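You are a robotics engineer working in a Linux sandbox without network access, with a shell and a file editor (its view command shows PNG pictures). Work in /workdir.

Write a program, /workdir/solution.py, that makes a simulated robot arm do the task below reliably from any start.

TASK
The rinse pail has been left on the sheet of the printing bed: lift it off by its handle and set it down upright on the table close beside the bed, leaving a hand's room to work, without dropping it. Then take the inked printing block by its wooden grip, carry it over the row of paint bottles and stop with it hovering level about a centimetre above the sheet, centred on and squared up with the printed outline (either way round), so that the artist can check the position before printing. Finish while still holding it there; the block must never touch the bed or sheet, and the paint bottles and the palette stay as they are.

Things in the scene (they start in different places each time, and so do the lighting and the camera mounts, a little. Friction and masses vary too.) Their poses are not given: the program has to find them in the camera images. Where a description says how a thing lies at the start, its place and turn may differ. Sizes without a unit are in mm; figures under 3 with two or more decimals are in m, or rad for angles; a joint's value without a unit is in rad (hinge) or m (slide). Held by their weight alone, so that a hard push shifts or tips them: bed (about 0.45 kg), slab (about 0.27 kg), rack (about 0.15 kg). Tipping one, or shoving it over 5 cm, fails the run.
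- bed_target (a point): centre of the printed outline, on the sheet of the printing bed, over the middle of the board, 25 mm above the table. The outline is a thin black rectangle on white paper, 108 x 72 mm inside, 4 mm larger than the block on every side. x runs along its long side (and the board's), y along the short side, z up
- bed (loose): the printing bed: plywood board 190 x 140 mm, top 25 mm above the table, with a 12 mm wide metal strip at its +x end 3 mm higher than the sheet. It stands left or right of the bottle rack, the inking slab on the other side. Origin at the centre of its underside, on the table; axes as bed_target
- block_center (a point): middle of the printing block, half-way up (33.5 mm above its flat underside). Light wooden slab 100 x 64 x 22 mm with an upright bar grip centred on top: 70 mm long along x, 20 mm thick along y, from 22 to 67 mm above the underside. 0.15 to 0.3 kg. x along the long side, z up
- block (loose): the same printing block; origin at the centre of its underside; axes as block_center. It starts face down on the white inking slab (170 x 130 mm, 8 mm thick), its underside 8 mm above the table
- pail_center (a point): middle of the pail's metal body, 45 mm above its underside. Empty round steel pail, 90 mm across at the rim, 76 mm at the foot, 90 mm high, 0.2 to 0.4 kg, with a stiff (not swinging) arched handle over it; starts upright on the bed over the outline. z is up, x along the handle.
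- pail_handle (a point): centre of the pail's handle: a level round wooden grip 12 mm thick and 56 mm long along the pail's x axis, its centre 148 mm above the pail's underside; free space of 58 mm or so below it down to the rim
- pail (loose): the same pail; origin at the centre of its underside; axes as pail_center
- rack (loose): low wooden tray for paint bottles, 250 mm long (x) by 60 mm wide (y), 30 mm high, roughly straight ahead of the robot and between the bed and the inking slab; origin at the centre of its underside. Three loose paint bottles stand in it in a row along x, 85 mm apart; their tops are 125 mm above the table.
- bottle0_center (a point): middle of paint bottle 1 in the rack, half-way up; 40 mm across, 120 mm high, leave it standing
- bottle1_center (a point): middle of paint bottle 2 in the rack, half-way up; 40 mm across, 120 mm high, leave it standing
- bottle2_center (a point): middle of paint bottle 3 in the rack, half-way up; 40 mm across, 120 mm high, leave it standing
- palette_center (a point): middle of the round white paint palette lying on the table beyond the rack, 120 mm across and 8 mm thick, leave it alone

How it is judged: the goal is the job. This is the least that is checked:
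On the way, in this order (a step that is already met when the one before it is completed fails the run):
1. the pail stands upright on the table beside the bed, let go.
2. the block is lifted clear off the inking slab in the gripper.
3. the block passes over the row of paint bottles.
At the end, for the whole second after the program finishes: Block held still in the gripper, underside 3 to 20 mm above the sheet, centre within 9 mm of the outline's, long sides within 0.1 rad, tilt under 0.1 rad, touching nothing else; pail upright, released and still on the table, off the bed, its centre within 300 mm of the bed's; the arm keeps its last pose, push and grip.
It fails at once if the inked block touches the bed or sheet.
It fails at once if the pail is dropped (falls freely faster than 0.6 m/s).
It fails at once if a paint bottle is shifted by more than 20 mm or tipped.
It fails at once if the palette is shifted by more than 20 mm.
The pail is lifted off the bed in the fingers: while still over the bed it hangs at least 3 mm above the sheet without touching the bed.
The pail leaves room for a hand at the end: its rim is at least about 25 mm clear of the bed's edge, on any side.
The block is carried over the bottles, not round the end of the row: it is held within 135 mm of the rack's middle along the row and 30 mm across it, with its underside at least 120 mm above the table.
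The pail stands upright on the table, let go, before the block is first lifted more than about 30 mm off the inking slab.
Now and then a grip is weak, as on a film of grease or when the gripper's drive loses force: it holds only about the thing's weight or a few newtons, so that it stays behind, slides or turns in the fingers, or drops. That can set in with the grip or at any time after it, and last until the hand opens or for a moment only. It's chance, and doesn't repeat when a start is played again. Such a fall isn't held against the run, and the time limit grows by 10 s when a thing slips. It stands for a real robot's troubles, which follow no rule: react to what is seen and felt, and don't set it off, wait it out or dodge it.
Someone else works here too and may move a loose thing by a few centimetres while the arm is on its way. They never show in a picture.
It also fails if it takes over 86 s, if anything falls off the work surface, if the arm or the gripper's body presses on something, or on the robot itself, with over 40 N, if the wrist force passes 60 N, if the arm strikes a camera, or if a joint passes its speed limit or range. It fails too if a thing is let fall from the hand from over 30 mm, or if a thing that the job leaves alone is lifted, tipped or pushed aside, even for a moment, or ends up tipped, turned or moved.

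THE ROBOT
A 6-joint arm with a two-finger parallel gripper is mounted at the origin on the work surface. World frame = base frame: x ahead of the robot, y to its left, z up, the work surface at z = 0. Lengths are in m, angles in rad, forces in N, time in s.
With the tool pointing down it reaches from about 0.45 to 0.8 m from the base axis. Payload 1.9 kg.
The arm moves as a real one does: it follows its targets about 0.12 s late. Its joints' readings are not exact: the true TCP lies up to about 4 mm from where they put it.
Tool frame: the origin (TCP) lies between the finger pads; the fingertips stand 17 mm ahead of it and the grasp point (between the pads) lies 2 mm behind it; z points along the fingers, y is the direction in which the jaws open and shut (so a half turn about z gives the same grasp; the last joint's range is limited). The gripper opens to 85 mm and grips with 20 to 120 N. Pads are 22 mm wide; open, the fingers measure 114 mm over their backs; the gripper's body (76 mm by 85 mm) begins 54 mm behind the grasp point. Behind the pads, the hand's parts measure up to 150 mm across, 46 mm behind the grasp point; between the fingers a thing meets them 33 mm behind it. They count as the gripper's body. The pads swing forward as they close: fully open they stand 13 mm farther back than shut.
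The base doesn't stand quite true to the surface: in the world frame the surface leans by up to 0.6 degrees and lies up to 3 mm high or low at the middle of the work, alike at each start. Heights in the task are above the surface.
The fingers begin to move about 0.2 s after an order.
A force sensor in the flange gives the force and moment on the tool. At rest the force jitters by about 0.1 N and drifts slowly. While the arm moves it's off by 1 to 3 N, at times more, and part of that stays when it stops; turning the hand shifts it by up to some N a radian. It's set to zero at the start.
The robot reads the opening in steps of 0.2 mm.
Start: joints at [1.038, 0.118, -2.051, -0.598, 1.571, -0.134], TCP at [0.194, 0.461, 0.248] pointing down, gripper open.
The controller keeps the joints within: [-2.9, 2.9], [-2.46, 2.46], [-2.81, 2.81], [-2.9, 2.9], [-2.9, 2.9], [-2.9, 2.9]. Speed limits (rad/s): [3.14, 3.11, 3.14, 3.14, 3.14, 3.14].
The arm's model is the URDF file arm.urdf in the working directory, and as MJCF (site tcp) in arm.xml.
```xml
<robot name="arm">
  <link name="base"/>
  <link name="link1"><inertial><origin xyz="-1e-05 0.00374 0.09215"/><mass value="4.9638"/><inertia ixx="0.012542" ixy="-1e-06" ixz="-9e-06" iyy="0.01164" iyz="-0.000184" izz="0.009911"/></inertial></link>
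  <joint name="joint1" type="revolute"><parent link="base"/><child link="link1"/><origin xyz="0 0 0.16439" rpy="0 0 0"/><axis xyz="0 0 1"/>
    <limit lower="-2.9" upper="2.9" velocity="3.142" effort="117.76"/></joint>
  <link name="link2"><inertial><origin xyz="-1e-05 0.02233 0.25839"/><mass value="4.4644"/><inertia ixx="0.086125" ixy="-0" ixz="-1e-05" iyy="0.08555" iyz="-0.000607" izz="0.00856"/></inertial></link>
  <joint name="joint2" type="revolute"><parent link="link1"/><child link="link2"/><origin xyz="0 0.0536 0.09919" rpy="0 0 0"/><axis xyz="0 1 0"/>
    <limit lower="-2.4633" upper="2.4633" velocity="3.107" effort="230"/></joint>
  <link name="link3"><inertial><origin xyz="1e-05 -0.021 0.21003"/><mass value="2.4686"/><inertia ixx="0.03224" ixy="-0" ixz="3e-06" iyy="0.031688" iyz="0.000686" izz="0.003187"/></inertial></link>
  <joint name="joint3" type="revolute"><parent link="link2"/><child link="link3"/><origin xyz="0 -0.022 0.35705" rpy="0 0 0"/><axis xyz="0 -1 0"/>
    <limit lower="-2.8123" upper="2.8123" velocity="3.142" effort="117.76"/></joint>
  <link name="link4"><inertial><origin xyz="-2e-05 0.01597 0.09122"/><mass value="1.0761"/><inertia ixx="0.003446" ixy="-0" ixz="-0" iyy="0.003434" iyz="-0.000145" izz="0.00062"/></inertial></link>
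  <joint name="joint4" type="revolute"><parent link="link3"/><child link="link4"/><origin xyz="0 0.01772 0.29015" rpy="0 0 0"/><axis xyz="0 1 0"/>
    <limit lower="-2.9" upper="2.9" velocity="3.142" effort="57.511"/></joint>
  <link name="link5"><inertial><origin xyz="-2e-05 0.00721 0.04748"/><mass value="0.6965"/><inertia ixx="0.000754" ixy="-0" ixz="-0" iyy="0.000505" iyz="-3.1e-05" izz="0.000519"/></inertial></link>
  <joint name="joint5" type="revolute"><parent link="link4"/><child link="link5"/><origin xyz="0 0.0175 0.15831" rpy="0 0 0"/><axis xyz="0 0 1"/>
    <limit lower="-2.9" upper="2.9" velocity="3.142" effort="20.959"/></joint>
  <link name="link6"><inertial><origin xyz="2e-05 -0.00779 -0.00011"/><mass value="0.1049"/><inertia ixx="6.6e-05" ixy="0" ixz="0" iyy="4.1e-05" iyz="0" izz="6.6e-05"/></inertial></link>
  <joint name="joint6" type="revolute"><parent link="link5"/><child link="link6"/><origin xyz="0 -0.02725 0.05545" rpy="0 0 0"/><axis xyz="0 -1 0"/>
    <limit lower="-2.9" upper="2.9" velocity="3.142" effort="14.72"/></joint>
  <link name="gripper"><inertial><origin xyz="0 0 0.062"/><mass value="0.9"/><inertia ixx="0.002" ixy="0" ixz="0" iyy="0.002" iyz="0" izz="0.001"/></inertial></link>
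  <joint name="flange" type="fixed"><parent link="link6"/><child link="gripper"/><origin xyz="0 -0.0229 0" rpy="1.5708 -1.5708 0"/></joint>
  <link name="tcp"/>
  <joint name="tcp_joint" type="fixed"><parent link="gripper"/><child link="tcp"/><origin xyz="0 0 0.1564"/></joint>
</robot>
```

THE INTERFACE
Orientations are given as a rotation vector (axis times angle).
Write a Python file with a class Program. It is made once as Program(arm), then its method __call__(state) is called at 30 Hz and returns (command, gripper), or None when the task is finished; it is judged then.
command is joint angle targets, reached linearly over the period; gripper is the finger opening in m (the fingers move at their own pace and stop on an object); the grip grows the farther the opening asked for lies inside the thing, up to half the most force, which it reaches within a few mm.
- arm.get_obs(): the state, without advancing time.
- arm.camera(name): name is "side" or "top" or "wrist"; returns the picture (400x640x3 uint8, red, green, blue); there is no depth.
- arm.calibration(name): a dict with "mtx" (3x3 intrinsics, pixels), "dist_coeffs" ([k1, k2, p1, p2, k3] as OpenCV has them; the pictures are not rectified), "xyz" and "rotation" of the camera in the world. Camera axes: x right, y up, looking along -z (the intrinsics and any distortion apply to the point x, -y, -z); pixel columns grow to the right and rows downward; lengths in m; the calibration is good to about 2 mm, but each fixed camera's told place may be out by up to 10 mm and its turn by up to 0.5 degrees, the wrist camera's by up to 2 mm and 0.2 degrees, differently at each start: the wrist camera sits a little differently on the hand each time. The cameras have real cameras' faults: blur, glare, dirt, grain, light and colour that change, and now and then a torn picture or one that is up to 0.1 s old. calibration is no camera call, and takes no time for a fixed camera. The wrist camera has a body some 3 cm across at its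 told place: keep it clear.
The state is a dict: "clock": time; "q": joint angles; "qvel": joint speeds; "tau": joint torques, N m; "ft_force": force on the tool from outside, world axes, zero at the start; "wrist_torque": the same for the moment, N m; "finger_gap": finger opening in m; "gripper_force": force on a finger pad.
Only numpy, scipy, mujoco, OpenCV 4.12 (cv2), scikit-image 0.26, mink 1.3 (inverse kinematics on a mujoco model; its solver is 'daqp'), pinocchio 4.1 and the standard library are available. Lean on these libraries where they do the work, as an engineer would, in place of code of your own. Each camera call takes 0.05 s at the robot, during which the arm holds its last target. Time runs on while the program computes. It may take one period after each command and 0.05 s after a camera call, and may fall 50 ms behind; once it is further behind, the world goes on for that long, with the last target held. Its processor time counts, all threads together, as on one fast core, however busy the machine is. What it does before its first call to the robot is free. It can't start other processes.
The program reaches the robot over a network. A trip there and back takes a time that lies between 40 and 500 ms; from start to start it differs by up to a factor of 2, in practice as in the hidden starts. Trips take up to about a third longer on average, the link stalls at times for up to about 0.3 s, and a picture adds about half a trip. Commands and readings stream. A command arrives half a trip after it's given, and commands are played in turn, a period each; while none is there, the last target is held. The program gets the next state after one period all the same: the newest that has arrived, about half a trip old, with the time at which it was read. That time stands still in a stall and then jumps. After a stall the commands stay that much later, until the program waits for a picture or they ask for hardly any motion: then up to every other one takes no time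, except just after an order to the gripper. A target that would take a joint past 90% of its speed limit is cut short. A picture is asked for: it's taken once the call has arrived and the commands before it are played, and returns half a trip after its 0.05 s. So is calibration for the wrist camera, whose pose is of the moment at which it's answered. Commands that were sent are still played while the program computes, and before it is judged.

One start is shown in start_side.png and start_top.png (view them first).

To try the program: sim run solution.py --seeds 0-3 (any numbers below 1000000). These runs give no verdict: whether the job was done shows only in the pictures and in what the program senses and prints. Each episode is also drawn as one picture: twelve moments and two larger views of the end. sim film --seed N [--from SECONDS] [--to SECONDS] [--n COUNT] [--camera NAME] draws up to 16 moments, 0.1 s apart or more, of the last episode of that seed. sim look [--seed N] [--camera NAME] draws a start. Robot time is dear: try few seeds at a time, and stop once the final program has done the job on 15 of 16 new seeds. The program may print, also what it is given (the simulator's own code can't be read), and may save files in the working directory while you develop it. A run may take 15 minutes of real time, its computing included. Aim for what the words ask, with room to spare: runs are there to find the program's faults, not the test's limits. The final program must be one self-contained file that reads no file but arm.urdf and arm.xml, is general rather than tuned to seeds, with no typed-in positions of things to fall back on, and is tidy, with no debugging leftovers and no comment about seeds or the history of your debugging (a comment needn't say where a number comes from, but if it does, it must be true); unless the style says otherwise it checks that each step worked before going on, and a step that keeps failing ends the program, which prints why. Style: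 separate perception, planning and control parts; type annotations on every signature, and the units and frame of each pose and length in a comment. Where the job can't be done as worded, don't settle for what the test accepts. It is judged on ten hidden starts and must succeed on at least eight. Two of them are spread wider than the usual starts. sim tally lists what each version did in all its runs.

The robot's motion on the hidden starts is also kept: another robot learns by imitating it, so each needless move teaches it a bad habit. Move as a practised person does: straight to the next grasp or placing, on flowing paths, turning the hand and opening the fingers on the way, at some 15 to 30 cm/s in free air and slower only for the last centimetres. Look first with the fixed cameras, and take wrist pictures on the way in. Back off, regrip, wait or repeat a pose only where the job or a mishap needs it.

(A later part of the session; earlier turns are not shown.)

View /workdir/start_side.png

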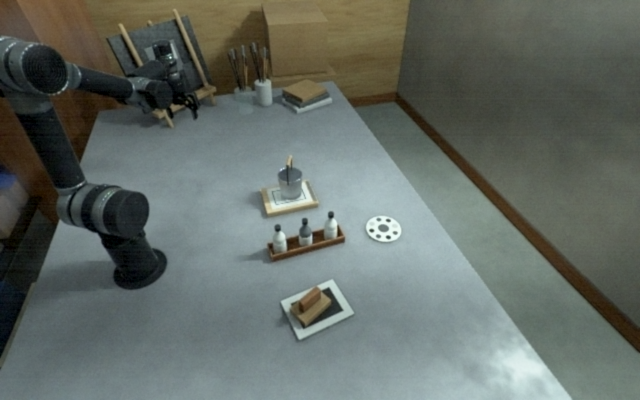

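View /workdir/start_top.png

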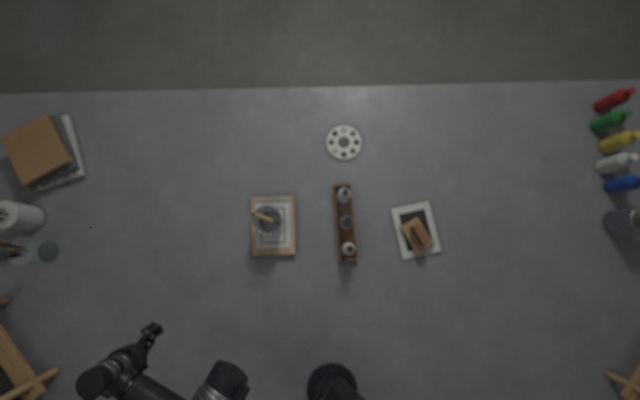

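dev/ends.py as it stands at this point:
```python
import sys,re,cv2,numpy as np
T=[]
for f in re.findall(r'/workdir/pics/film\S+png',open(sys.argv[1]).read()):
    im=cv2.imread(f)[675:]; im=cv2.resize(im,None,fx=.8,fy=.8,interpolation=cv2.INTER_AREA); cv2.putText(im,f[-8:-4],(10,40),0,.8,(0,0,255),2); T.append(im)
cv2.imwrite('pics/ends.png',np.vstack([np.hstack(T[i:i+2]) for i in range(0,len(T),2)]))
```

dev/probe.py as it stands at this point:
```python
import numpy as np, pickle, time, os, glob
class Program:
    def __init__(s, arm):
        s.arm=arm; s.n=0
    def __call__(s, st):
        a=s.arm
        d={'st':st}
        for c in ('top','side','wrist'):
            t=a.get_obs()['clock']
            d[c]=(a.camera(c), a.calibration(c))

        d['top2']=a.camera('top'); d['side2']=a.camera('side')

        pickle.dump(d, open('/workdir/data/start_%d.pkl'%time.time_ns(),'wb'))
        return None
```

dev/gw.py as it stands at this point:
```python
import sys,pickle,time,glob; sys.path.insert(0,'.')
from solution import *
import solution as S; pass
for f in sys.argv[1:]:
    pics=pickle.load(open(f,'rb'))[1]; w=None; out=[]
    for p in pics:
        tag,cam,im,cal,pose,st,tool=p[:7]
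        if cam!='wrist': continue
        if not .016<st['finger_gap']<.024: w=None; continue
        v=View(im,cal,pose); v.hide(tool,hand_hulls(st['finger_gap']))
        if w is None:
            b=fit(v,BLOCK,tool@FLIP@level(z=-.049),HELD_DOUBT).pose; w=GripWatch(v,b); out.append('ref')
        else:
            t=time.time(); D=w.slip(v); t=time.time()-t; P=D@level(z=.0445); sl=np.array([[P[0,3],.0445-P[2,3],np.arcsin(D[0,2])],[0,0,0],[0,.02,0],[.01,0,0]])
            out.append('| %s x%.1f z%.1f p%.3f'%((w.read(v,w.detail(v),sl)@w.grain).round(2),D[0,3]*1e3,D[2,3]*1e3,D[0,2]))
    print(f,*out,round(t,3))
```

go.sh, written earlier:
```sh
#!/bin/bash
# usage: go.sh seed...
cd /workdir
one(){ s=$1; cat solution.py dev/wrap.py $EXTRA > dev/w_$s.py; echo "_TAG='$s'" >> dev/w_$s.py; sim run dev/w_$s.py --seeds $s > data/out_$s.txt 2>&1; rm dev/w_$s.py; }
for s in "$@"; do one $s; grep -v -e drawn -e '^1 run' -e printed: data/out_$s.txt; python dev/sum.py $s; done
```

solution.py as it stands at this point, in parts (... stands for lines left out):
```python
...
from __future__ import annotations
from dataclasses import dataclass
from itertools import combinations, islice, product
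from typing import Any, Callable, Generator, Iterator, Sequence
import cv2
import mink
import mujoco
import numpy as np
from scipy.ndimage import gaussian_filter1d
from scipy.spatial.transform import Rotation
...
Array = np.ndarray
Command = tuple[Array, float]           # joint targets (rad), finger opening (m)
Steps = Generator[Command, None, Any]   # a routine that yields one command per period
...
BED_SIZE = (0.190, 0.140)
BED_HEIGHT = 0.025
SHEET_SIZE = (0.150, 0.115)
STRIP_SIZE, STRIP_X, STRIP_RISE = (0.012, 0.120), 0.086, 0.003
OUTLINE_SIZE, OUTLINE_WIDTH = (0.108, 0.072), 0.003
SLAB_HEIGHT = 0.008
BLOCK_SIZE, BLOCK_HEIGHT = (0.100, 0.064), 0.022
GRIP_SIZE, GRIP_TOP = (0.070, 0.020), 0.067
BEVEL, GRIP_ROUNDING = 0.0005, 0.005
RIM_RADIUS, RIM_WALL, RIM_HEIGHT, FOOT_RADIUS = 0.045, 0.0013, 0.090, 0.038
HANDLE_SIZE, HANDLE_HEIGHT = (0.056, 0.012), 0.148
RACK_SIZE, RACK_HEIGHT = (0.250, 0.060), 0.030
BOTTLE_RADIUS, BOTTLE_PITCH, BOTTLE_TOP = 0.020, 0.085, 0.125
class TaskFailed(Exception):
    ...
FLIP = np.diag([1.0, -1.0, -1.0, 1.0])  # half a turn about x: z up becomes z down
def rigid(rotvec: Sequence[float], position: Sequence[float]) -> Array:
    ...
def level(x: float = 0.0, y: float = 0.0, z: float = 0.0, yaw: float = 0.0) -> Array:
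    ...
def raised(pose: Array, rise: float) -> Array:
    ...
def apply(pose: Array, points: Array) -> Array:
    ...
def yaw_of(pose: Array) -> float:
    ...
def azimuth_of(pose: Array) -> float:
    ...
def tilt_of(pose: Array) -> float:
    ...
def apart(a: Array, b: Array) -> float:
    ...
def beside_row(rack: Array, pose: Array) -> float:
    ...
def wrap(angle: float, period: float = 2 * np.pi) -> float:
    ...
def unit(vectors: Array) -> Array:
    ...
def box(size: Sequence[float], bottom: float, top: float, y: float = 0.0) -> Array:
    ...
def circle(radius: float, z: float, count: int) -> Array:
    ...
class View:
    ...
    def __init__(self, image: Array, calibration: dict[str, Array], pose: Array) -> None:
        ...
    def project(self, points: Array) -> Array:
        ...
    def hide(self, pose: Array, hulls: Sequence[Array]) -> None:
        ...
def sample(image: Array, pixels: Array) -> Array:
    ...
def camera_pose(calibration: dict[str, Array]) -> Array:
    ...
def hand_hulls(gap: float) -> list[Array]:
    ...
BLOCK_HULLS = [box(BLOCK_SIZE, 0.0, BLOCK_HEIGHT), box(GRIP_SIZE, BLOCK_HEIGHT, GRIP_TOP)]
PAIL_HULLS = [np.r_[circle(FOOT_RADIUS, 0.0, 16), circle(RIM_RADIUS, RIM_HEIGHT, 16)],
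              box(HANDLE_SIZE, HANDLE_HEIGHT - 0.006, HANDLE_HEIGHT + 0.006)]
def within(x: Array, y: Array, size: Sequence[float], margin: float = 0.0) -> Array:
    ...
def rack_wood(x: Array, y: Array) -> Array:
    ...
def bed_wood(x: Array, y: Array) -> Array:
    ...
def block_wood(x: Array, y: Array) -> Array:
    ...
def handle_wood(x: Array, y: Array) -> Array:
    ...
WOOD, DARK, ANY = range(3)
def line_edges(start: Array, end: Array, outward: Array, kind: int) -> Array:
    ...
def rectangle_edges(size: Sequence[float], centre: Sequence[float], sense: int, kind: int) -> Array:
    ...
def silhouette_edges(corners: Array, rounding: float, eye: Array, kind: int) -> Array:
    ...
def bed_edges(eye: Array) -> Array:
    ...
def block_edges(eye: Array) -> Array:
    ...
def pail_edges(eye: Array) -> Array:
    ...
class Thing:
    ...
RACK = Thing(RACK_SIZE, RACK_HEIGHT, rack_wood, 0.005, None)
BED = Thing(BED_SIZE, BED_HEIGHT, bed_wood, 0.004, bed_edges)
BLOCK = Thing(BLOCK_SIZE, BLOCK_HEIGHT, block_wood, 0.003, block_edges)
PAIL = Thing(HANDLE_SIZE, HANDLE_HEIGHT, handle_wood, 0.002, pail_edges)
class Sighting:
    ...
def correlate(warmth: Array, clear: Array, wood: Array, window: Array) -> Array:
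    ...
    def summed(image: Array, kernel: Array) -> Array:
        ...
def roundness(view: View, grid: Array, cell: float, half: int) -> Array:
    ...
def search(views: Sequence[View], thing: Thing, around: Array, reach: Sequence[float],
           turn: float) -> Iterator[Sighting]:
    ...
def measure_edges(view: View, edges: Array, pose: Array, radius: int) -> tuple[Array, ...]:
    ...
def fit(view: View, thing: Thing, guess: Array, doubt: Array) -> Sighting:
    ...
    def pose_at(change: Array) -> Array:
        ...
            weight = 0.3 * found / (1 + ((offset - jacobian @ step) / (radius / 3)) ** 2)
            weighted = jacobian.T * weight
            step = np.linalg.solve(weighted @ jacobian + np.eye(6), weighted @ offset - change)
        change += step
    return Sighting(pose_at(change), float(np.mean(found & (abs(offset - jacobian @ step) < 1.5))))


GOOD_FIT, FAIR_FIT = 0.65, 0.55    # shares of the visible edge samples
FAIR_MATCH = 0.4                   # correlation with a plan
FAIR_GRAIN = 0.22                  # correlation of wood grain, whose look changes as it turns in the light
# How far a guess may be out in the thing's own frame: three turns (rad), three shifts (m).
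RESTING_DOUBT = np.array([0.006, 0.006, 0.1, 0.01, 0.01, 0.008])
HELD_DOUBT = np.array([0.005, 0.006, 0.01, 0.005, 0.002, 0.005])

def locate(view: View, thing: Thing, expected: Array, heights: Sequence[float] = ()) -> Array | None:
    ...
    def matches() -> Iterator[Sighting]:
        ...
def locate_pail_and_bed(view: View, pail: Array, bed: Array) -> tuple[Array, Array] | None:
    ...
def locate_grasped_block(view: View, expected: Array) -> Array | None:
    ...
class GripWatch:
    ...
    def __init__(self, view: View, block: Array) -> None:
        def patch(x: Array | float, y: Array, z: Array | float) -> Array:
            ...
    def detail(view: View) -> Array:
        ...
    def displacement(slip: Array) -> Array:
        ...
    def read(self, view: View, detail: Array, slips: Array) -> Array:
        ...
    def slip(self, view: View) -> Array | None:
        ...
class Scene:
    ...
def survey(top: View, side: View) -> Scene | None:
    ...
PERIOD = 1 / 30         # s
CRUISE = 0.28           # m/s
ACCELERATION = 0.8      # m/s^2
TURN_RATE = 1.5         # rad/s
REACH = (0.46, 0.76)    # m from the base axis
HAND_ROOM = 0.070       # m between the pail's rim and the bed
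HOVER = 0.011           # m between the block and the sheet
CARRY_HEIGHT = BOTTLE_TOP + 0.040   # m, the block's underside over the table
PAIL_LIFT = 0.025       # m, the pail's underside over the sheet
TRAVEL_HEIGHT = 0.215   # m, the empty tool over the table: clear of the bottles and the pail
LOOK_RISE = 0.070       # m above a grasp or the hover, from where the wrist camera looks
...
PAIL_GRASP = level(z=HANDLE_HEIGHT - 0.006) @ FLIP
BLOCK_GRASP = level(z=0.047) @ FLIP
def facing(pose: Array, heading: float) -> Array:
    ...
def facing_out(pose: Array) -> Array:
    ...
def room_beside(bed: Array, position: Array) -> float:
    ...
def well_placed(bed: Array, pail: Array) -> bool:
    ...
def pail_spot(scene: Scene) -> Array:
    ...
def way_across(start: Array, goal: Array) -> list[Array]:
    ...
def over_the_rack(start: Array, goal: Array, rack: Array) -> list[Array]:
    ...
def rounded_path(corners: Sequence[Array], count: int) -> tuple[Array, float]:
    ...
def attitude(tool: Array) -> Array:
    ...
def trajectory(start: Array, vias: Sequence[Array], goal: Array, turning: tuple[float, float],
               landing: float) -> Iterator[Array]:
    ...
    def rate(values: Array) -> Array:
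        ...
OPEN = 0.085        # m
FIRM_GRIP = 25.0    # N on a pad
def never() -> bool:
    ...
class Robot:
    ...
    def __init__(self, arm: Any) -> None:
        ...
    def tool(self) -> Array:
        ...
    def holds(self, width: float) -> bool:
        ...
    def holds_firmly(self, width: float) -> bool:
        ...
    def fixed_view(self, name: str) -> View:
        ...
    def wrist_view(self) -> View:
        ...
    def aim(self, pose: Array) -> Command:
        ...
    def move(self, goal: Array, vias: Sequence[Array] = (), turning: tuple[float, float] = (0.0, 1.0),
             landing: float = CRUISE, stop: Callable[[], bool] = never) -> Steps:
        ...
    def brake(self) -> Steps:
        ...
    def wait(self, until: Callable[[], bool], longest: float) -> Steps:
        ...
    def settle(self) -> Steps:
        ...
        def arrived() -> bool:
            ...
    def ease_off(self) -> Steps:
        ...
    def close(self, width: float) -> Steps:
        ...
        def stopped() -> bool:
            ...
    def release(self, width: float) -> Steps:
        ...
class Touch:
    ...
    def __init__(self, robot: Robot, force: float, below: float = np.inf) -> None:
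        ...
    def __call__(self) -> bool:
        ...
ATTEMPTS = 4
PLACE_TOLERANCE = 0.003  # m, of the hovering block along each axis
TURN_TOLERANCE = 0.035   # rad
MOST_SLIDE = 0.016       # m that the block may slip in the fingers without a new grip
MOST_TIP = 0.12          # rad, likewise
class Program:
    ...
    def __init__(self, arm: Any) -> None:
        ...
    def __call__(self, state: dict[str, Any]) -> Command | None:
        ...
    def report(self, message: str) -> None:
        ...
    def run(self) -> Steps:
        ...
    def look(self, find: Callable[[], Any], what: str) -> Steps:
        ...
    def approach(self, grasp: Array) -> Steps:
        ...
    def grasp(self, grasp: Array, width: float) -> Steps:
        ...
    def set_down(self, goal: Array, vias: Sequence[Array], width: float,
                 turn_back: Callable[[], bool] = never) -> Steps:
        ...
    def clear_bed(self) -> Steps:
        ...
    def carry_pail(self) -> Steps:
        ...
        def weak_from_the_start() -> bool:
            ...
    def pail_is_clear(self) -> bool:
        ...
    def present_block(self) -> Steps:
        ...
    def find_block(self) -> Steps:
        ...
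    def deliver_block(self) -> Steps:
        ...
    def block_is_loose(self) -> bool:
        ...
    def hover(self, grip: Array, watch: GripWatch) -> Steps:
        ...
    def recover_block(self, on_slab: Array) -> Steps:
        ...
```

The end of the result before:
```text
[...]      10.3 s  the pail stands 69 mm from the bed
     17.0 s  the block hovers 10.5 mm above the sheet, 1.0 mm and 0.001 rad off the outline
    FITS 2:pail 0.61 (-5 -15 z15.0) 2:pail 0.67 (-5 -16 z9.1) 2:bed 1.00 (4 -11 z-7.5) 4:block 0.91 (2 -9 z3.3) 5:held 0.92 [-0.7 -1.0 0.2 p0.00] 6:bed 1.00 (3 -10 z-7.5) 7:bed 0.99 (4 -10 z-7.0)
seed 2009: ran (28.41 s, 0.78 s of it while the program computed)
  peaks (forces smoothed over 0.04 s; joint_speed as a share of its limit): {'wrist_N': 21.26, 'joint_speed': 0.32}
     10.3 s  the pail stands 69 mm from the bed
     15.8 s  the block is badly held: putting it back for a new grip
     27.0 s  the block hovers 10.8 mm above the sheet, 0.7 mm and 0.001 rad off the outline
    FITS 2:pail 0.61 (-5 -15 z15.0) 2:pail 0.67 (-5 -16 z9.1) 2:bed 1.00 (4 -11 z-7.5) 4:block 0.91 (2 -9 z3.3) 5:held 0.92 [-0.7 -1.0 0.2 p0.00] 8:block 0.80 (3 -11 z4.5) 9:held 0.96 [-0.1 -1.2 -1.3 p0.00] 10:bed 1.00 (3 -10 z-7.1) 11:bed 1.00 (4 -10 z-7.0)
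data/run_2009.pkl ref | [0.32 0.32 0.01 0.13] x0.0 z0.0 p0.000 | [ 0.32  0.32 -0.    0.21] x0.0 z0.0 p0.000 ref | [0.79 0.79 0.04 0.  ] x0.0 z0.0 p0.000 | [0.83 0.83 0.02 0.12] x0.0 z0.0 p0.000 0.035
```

```bash
cd /workdir; sed -i 's/GOOD_FIT, FAIR_FIT = 0.65, 0.55 /GOOD_FIT, FAIR_FIT = 0.65, 0.5  /' solution.py; rm -f data/looks.txt; for s in $(seq 3000 3047); do sim look --seed $s --camera top | awk '{print $2}' >> data/looks.txt; done
python - <<'E'
import cv2,numpy as np
T=[]
for i,f in enumerate(open('/workdir/data/looks.txt').read().split()):
    im=cv2.imread(f)[100:310,170:490].copy(); cv2.putText(im,str(3000+i),(3,15),0,.5,(0,0,255),1); T.append(im)
cv2.imwrite('/workdir/pics/looks.png',np.vstack([np.hstack(T[i:i+6]) for i in range(0,48,6)]))
E
```

View /workdir/pics/looks.png

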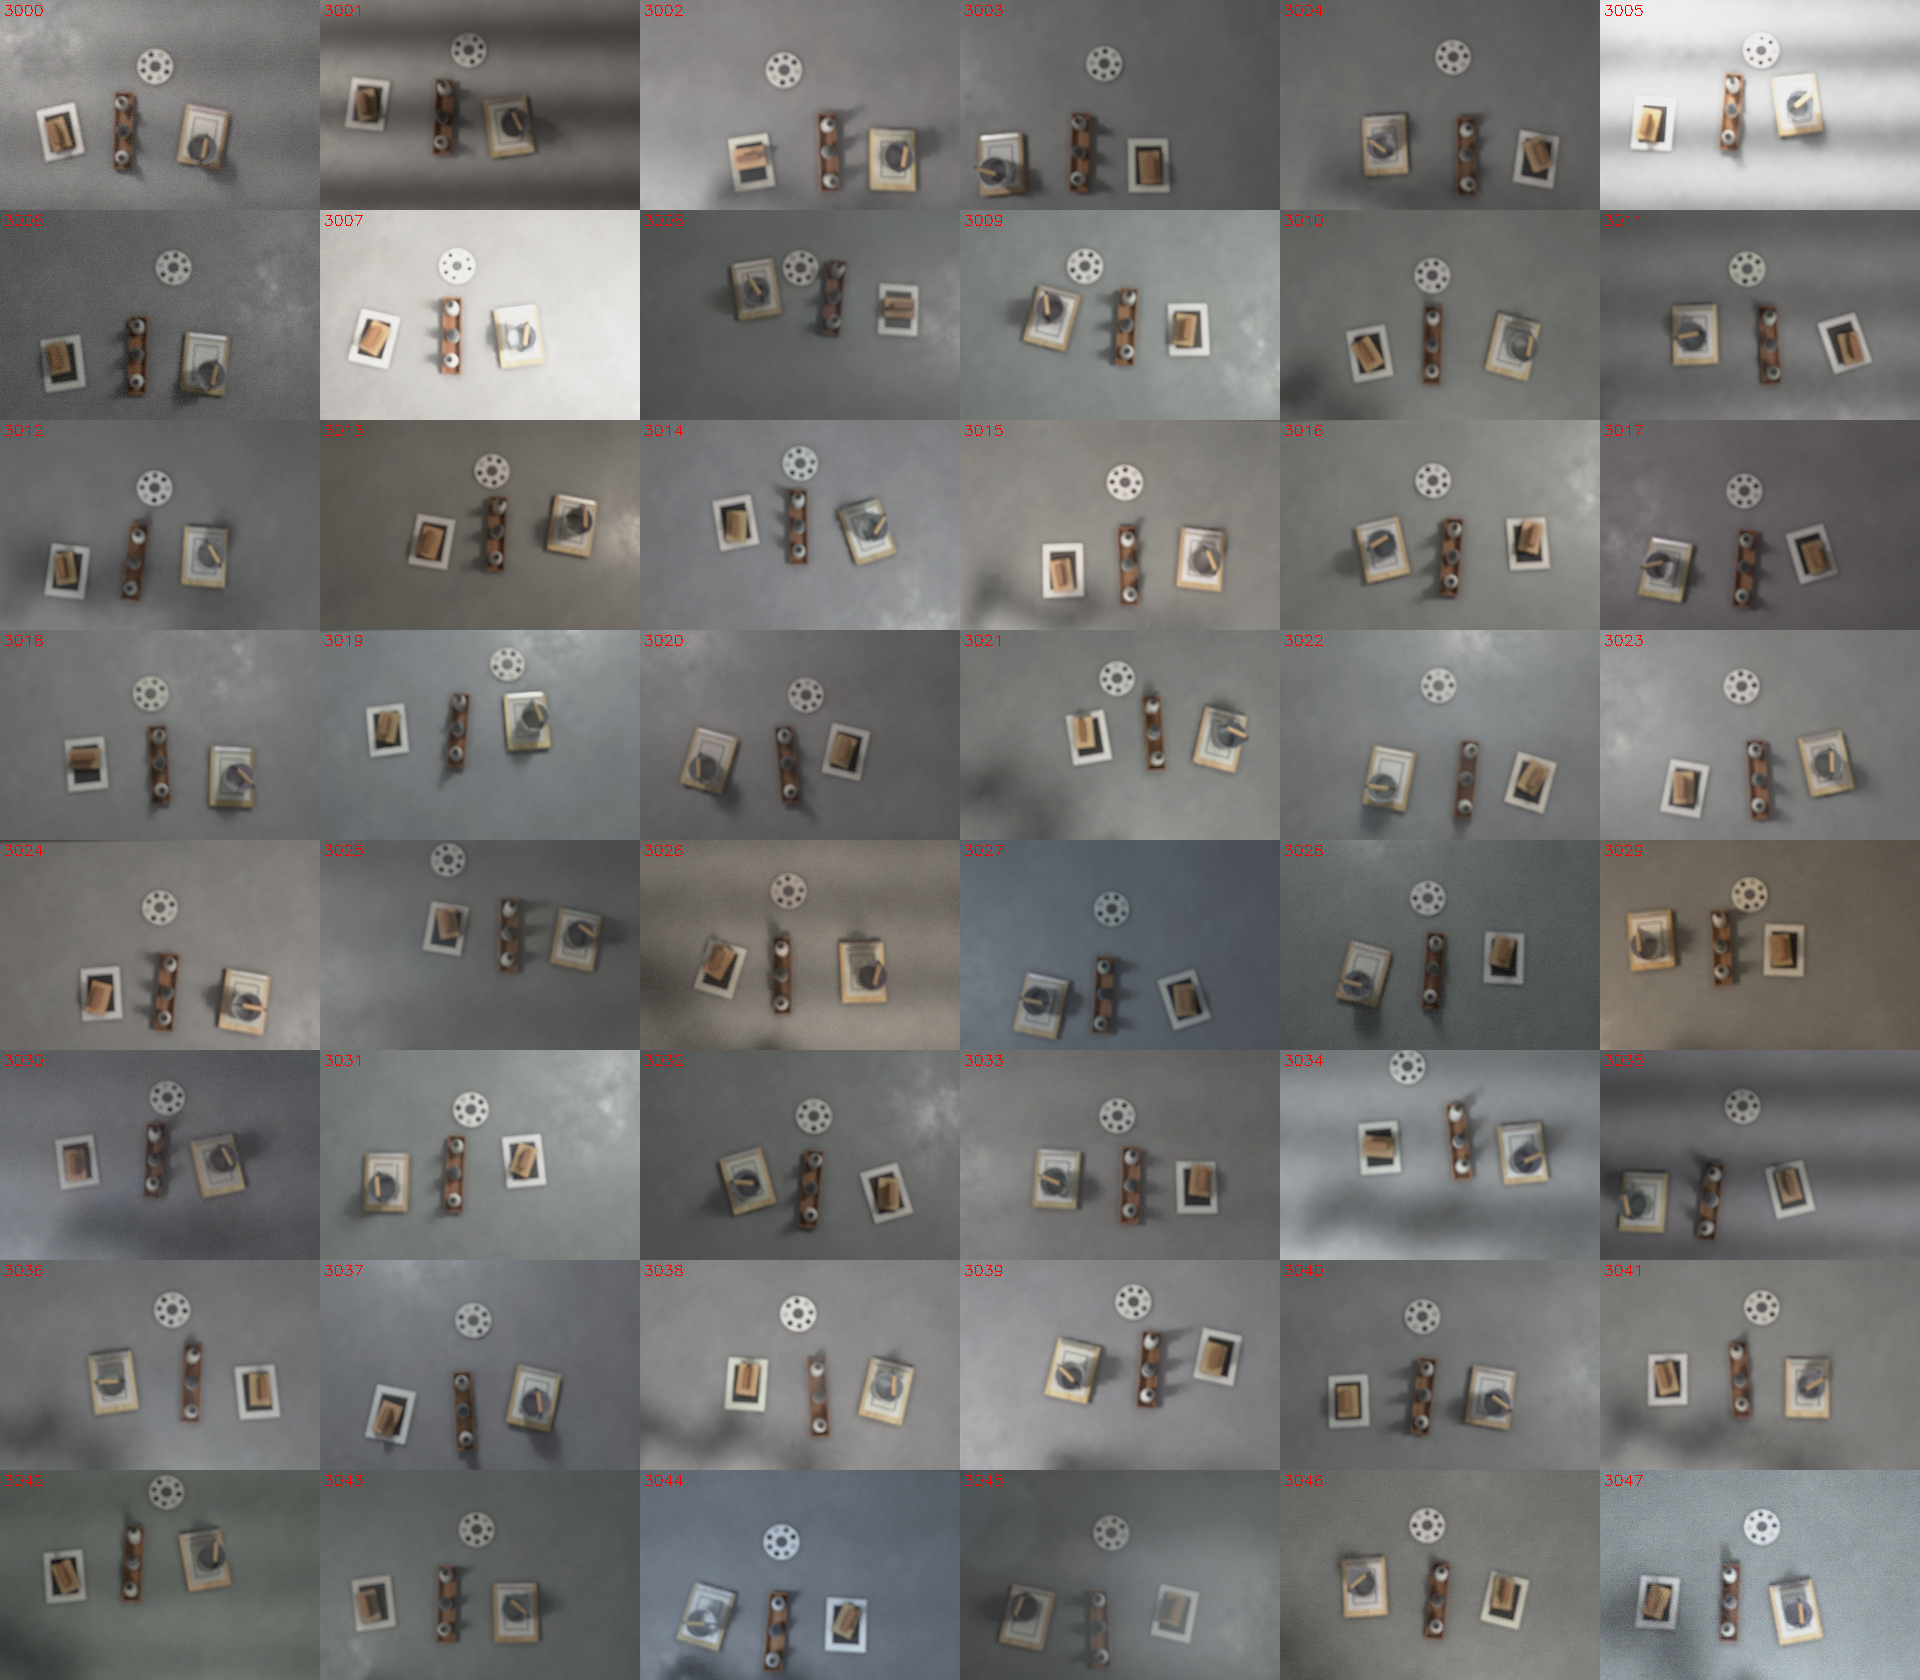

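```bash
cd /workdir; md5sum solution.py; for s in 3002 3008 3018 3034 3005 3007 3029 3045; do sim run solution.py --seeds $s; done > data/final_c.txt;  grep -v -e drawn -e printed: -e '^1 run' data/final_c.txt; python dev/ends.py data/final_c.txt
```

View /workdir/pics/ends.png

```text
ae053b0248a2a4953d7b7ad0501793d1  solution.py
seed 3002: ran (34.63 s, 1.17 s of it while the program computed)
  peaks (forces smoothed over 0.04 s; joint_speed as a share of its limit): {'wrist_N': 11.77, 'joint_speed': 0.39}
     11.7 s  the pail stands 74 mm from the bed
     13.9 s  the block is badly held: putting it back for a new grip
     21.2 s  the block has slid 5 mm in the fingers
     21.2 s  the block is badly held: putting it back for a new grip
     33.2 s  the block hovers 11.0 mm above the sheet, 1.9 mm and 0.001 rad off the outline
seed 3008: ran (21.28 s, 0.83 s of it while the program computed)
  peaks (forces smoothed over 0.04 s; joint_speed as a share of its limit): {'wrist_N': 10.17, 'joint_speed': 0.36}
     11.2 s  the pail stands 68 mm from the bed
     19.9 s  the block hovers 11.1 mm above the sheet, 0.3 mm and 0.001 rad off the outline
seed 3018: ran (20.0 s, 0.71 s of it while the program computed)
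  peaks (forces smoothed over 0.04 s; joint_speed as a share of its limit): {'wrist_N': 10.42, 'joint_speed': 0.3}
     11.5 s  the pail stands 76 mm from the bed
     18.6 s  the block hovers 9.8 mm above the sheet, 1.0 mm and 0.003 rad off the outline
seed 3034: ran (19.95 s, 0.62 s of it while the program computed)
  peaks (forces smoothed over 0.04 s; joint_speed as a share of its limit): {'wrist_N': 10.54, 'joint_speed': 0.36}
     11.9 s  the pail stands 78 mm from the bed
     18.6 s  the block hovers 10.0 mm above the sheet, 1.2 mm and 0.002 rad off the outline
seed 3005: ran (19.75 s, 0.66 s of it while the program computed)
  peaks (forces smoothed over 0.04 s; joint_speed as a share of its limit): {'wrist_N': 9.66, 'joint_speed': 0.24}
     11.6 s  the pail stands 69 mm from the bed
     18.3 s  the block hovers 10.9 mm above the sheet, 1.8 mm and 0.000 rad off the outline
seed 3007: ran (3.91 s, 1.51 s of it while the program computed)
  peaks (forces smoothed over 0.04 s; joint_speed as a share of its limit): {'wrist_N': 0.01, 'joint_speed': 0.0}
      0.0 s  giving up: cannot find the things on the table
seed 3029: ran (23.39 s, 0.72 s of it while the program computed)
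  peaks (forces smoothed over 0.04 s; joint_speed as a share of its limit): {'wrist_N': 9.36, 'joint_speed': 0.26}
      6.8 s  the pail slipped in the fingers
     15.2 s  the pail stands 72 mm from the bed
     22.0 s  the block hovers 10.5 mm above the sheet, 1.5 mm and 0.002 rad off the outline
seed 3045: ran (27.89 s, 0.69 s of it while the program computed)
  peaks (forces smoothed over 0.04 s; joint_speed as a share of its limit): {'wrist_N': 29.88, 'joint_speed': 0.36}
     10.2 s  the pail stands 71 mm from the bed
     15.5 s  the block is badly held: putting it back for a new grip
     26.5 s  the block hovers 10.7 mm above the sheet, 0.4 mm and 0.001 rad off the outline
Traceback (most recent call last):
  File "/workdir/dev/ends.py", line 5, in <module>
    cv2.imwrite('pics/ends.png',np.vstack([np.hstack(T[i:i+2]) for i in range(0,len(T),2)]))
                                ~~~~~~~~~^^^^^^^^^^^^^^^^^^^^^^^^^^^^^^^^^^^^^^^^^^^^^^^^^^
ValueError: all the input array dimensions except for the concatenation axis must match exactly, but along dimension 1, the array at index 0 has size 1920 and the array at index 3 has size 960
```

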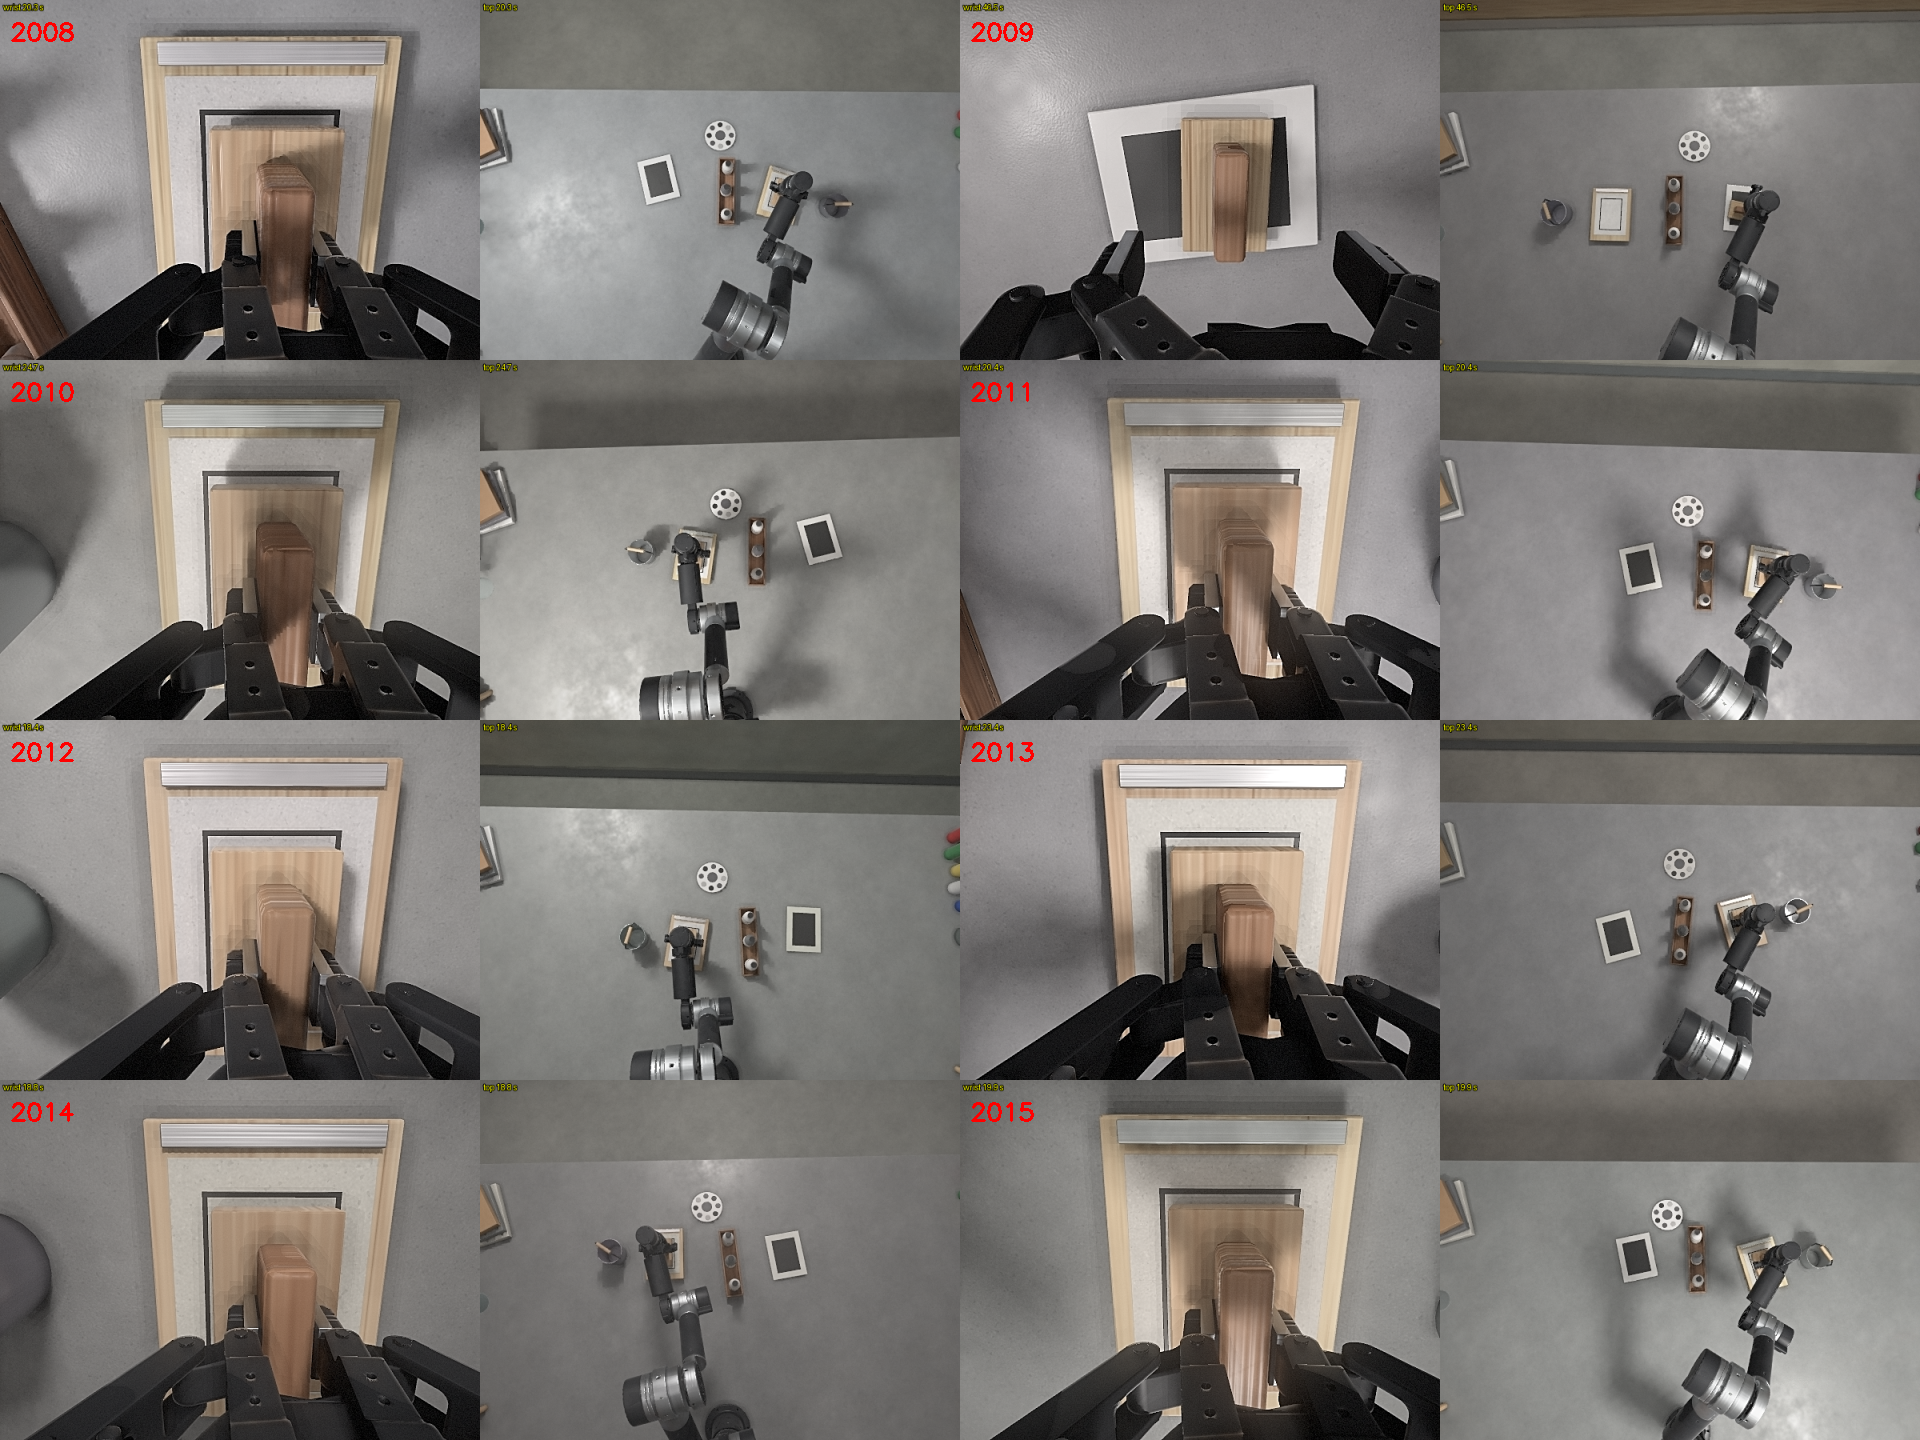

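```bash
cd /workdir; sim run dev/probe.py --seeds 3007 >/dev/null; mv data/start_*.pkl data/s3007.pkl; dev/go.sh 3002 3045 3008; python dev/gw.py data/run_30{02,45,08}.pkl
cat > dev/sv.py <<'E'
import sys,pickle,glob; sys.path.insert(0,'.')
from solution import *
import solution as S
_s=S.search
def sr(*a):
    g=_s(*a); r=next(g); print(' %.2f(%.0f %.0f %.2f)'%(r.score,*r.pose[:2,3]*1e3,yaw_of(r.pose)),end=''); yield r
S.search=sr
for f in sorted(glob.glob('data/s[0-9]*.pkl')):
    x=pickle.load(open(f,'rb')); print(f[5:-4],end=''); V=[View(*x[c],camera_pose(x[c][1])) for c in('top','side')]; survey(*V); print()
    if '3007' in f:
        cv2.imwrite('pics/z.png',np.vstack([np.hstack([cv2.resize(i[100:340,200:480],None,fx=3,fy=3) for i in(x[c][0][...,::-1],np.dstack([np.clip(60+300*v.warmth,0,255).astype(np.uint8)]*3))]) for c,v in zip(('top','side'),V)]))
E
python dev/sv.py
```

View /workdir/pics/z.png

```text
seed 3002: ran (24.08 s, 1.07 s of it while the program computed)
  peaks (forces smoothed over 0.04 s; joint_speed as a share of its limit): {'wrist_N': 28.12, 'joint_speed': 0.39}
     11.7 s  the pail stands 75 mm from the bed
     13.9 s  the block is badly held: putting it back for a new grip
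     20.8 s  the block has slid 2 mm in the fingers
     22.7 s  the block hovers 10.8 mm above the sheet, 0.5 mm and 0.001 rad off the outline
    FITS 2:pail 0.72 (-1 -8 z18.8) 2:bed 0.93 (4 -9 z-6.0) 4:block 0.37 (4 -1 z6.0) 4:block 0.37 (4 -1 z6.0) 4:block 0.25 (-16 -5 z0.3) 4:block 0.11 (13 -21 z-0.1) 4:block 0.47 (2 1 z24.1) 4:block 0.72 (1 12 z28.9) 5:held 0.54 [1.2 -2.8 -13.3 p0.00] 6:block 0.54 (6 2 z23.6) 6:block 0.72 (6 -2 z1.4) 7:held 0.61 [-0.1 -2.3 4.7 p0.00] 8:bed 0.81 (5 -9 z-5.2) 9:bed 0.86 (4 -9 z-5.5) 10:bed 0.86 (5 -10 z-5.3)
seed 3045: ran (18.6 s, 0.7 s of it while the program computed)
  peaks (forces smoothed over 0.04 s; joint_speed as a share of its limit): {'wrist_N': 10.57, 'joint_speed': 0.36}
     10.5 s  the pail stands 70 mm from the bed
     17.2 s  the block hovers 10.8 mm above the sheet, 0.5 mm and 0.000 rad off the outline
    FITS 2:pail 0.74 (-6 4 z21.9) 2:bed 1.00 (-9 6 z-9.3) 4:block 0.86 (-9 9 z2.0) 5:held 0.96 [0.7 -1.7 0.8 p-0.00] 6:bed 0.95 (-8 7 z-8.4) 7:bed 0.87 (-8 7 z-8.3)
seed 3008: ran (19.3 s, 0.72 s of it while the program computed)
  peaks (forces smoothed over 0.04 s; joint_speed as a share of its limit): {'wrist_N': 8.05, 'joint_speed': 0.36}
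     11.2 s  the pail stands 69 mm from the bed
     17.8 s  the block hovers 10.6 mm above the sheet, 0.4 mm and 0.002 rad off the outline
    FITS 2:pail 0.71 (-3 7 z14.3) 2:bed 0.99 (-2 9 z-6.4) 4:block 0.96 (-8 6 z6.5) 5:held 0.94 [-1.6 -2.2 -1.8 p0.00] 6:bed 0.99 (-2 8 z-5.6) 7:bed 0.88 (-2 9 z-5.3)
data/run_3002.pkl ref ref | [ 0.38  0.11  0.06 -0.02] x5.9 z-5.1 p-0.134 | [ 0.38  0.1   0.06 -0.02] x5.9 z-5.1 p-0.134 | [ 0.3   0.19 -0.03  0.12] x0.2 z-2.5 p-0.014 0.038
data/run_3045.pkl ref | [ 0.89  0.89 -0.02  0.19] x0.0 z0.0 p0.000 | [ 0.91  0.91 -0.02  0.23] x0.0 z0.0 p0.000 0.034
data/run_3008.pkl ref | [ 0.55  0.55 -0.06  0.08] x0.0 z0.0 p0.000 | [ 0.55  0.55 -0.09 -0.  ] x0.0 z0.0 p0.000 0.032
s0 0.80(555 -50 -0.16) 0.73(572 182 -0.32) 0.93(599 -247 0.32) 0.64(561 182 -1.60)
s1 0.86(525 -10 0.08) 0.67(514 -228 0.24) 0.95(528 253 0.32) 0.65(521 -236 0.40)
s10 0.90(475 -40 -0.08) 0.69(514 198 -0.24) 0.95(493 -262 0.32) 0.64(478 194 -0.16)
s11 0.77(445 105 0.08) 0.77(415 323 -0.24) 0.78(424 -126 -0.08) 0.55(389 334 -1.04)
s12 0.78(645 -90 0.08) 0.74(623 -316 -0.16) 0.95(626 153 -0.48) 0.69(612 -325 0.24)
s13 0.87(490 -80 -0.08) 0.70(468 -307 -0.16) 0.93(547 148 -0.08) 0.75(465 -315 -0.48)
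s14 0.84(450 105 0.00) 0.74(462 -143 0.24) 0.94(480 310 0.32) 0.76(480 -134 -0.08)
s15 0.84(450 -105 -0.08) 0.80(477 138 -0.24) 0.94(488 -341 -0.08) 0.70(463 129 1.36)
s2 0.78(565 85 -0.08) 0.70(543 315 -0.24) 0.92(571 -142 -0.24) 0.70(531 306 -0.48)
s3 0.83(590 55 -0.16) 0.75(555 -187 0.08) 0.91(555 268 0.00) 0.72(543 -189 1.28)
s3007 0.84(535 75 -0.08) 0.64(534 11 1.68) 0.92(531 323 -0.40) 0.16(511 -52 2.24)
s4 0.86(575 -15 0.08) 0.78(612 229 -0.24) 0.95(583 -226 -0.24) 0.61(606 238 -1.68)
s5 0.85(485 -75 0.00) 0.83(449 -315 -0.16) 0.96(515 169 -0.40) 0.76(415 -322 -0.08)
s6 0.83(465 105 0.08) 0.71(480 319 -0.08) 0.93(509 -145 -0.40) 0.52(491 312 -0.16)
s7 0.86(480 95 -0.08) 0.79(462 -128 -0.16) 0.94(476 343 0.24) 0.68(470 -115 -0.32)
s8 0.87(580 85 0.08) 0.73(572 329 0.16) 0.93(618 -160 -0.24) 0.61(587 338 -0.64)
s9 0.84(515 25 -0.08) 0.66(531 -181 0.16) 0.92(567 257 0.00) 0.72(538 -176 0.24)
```

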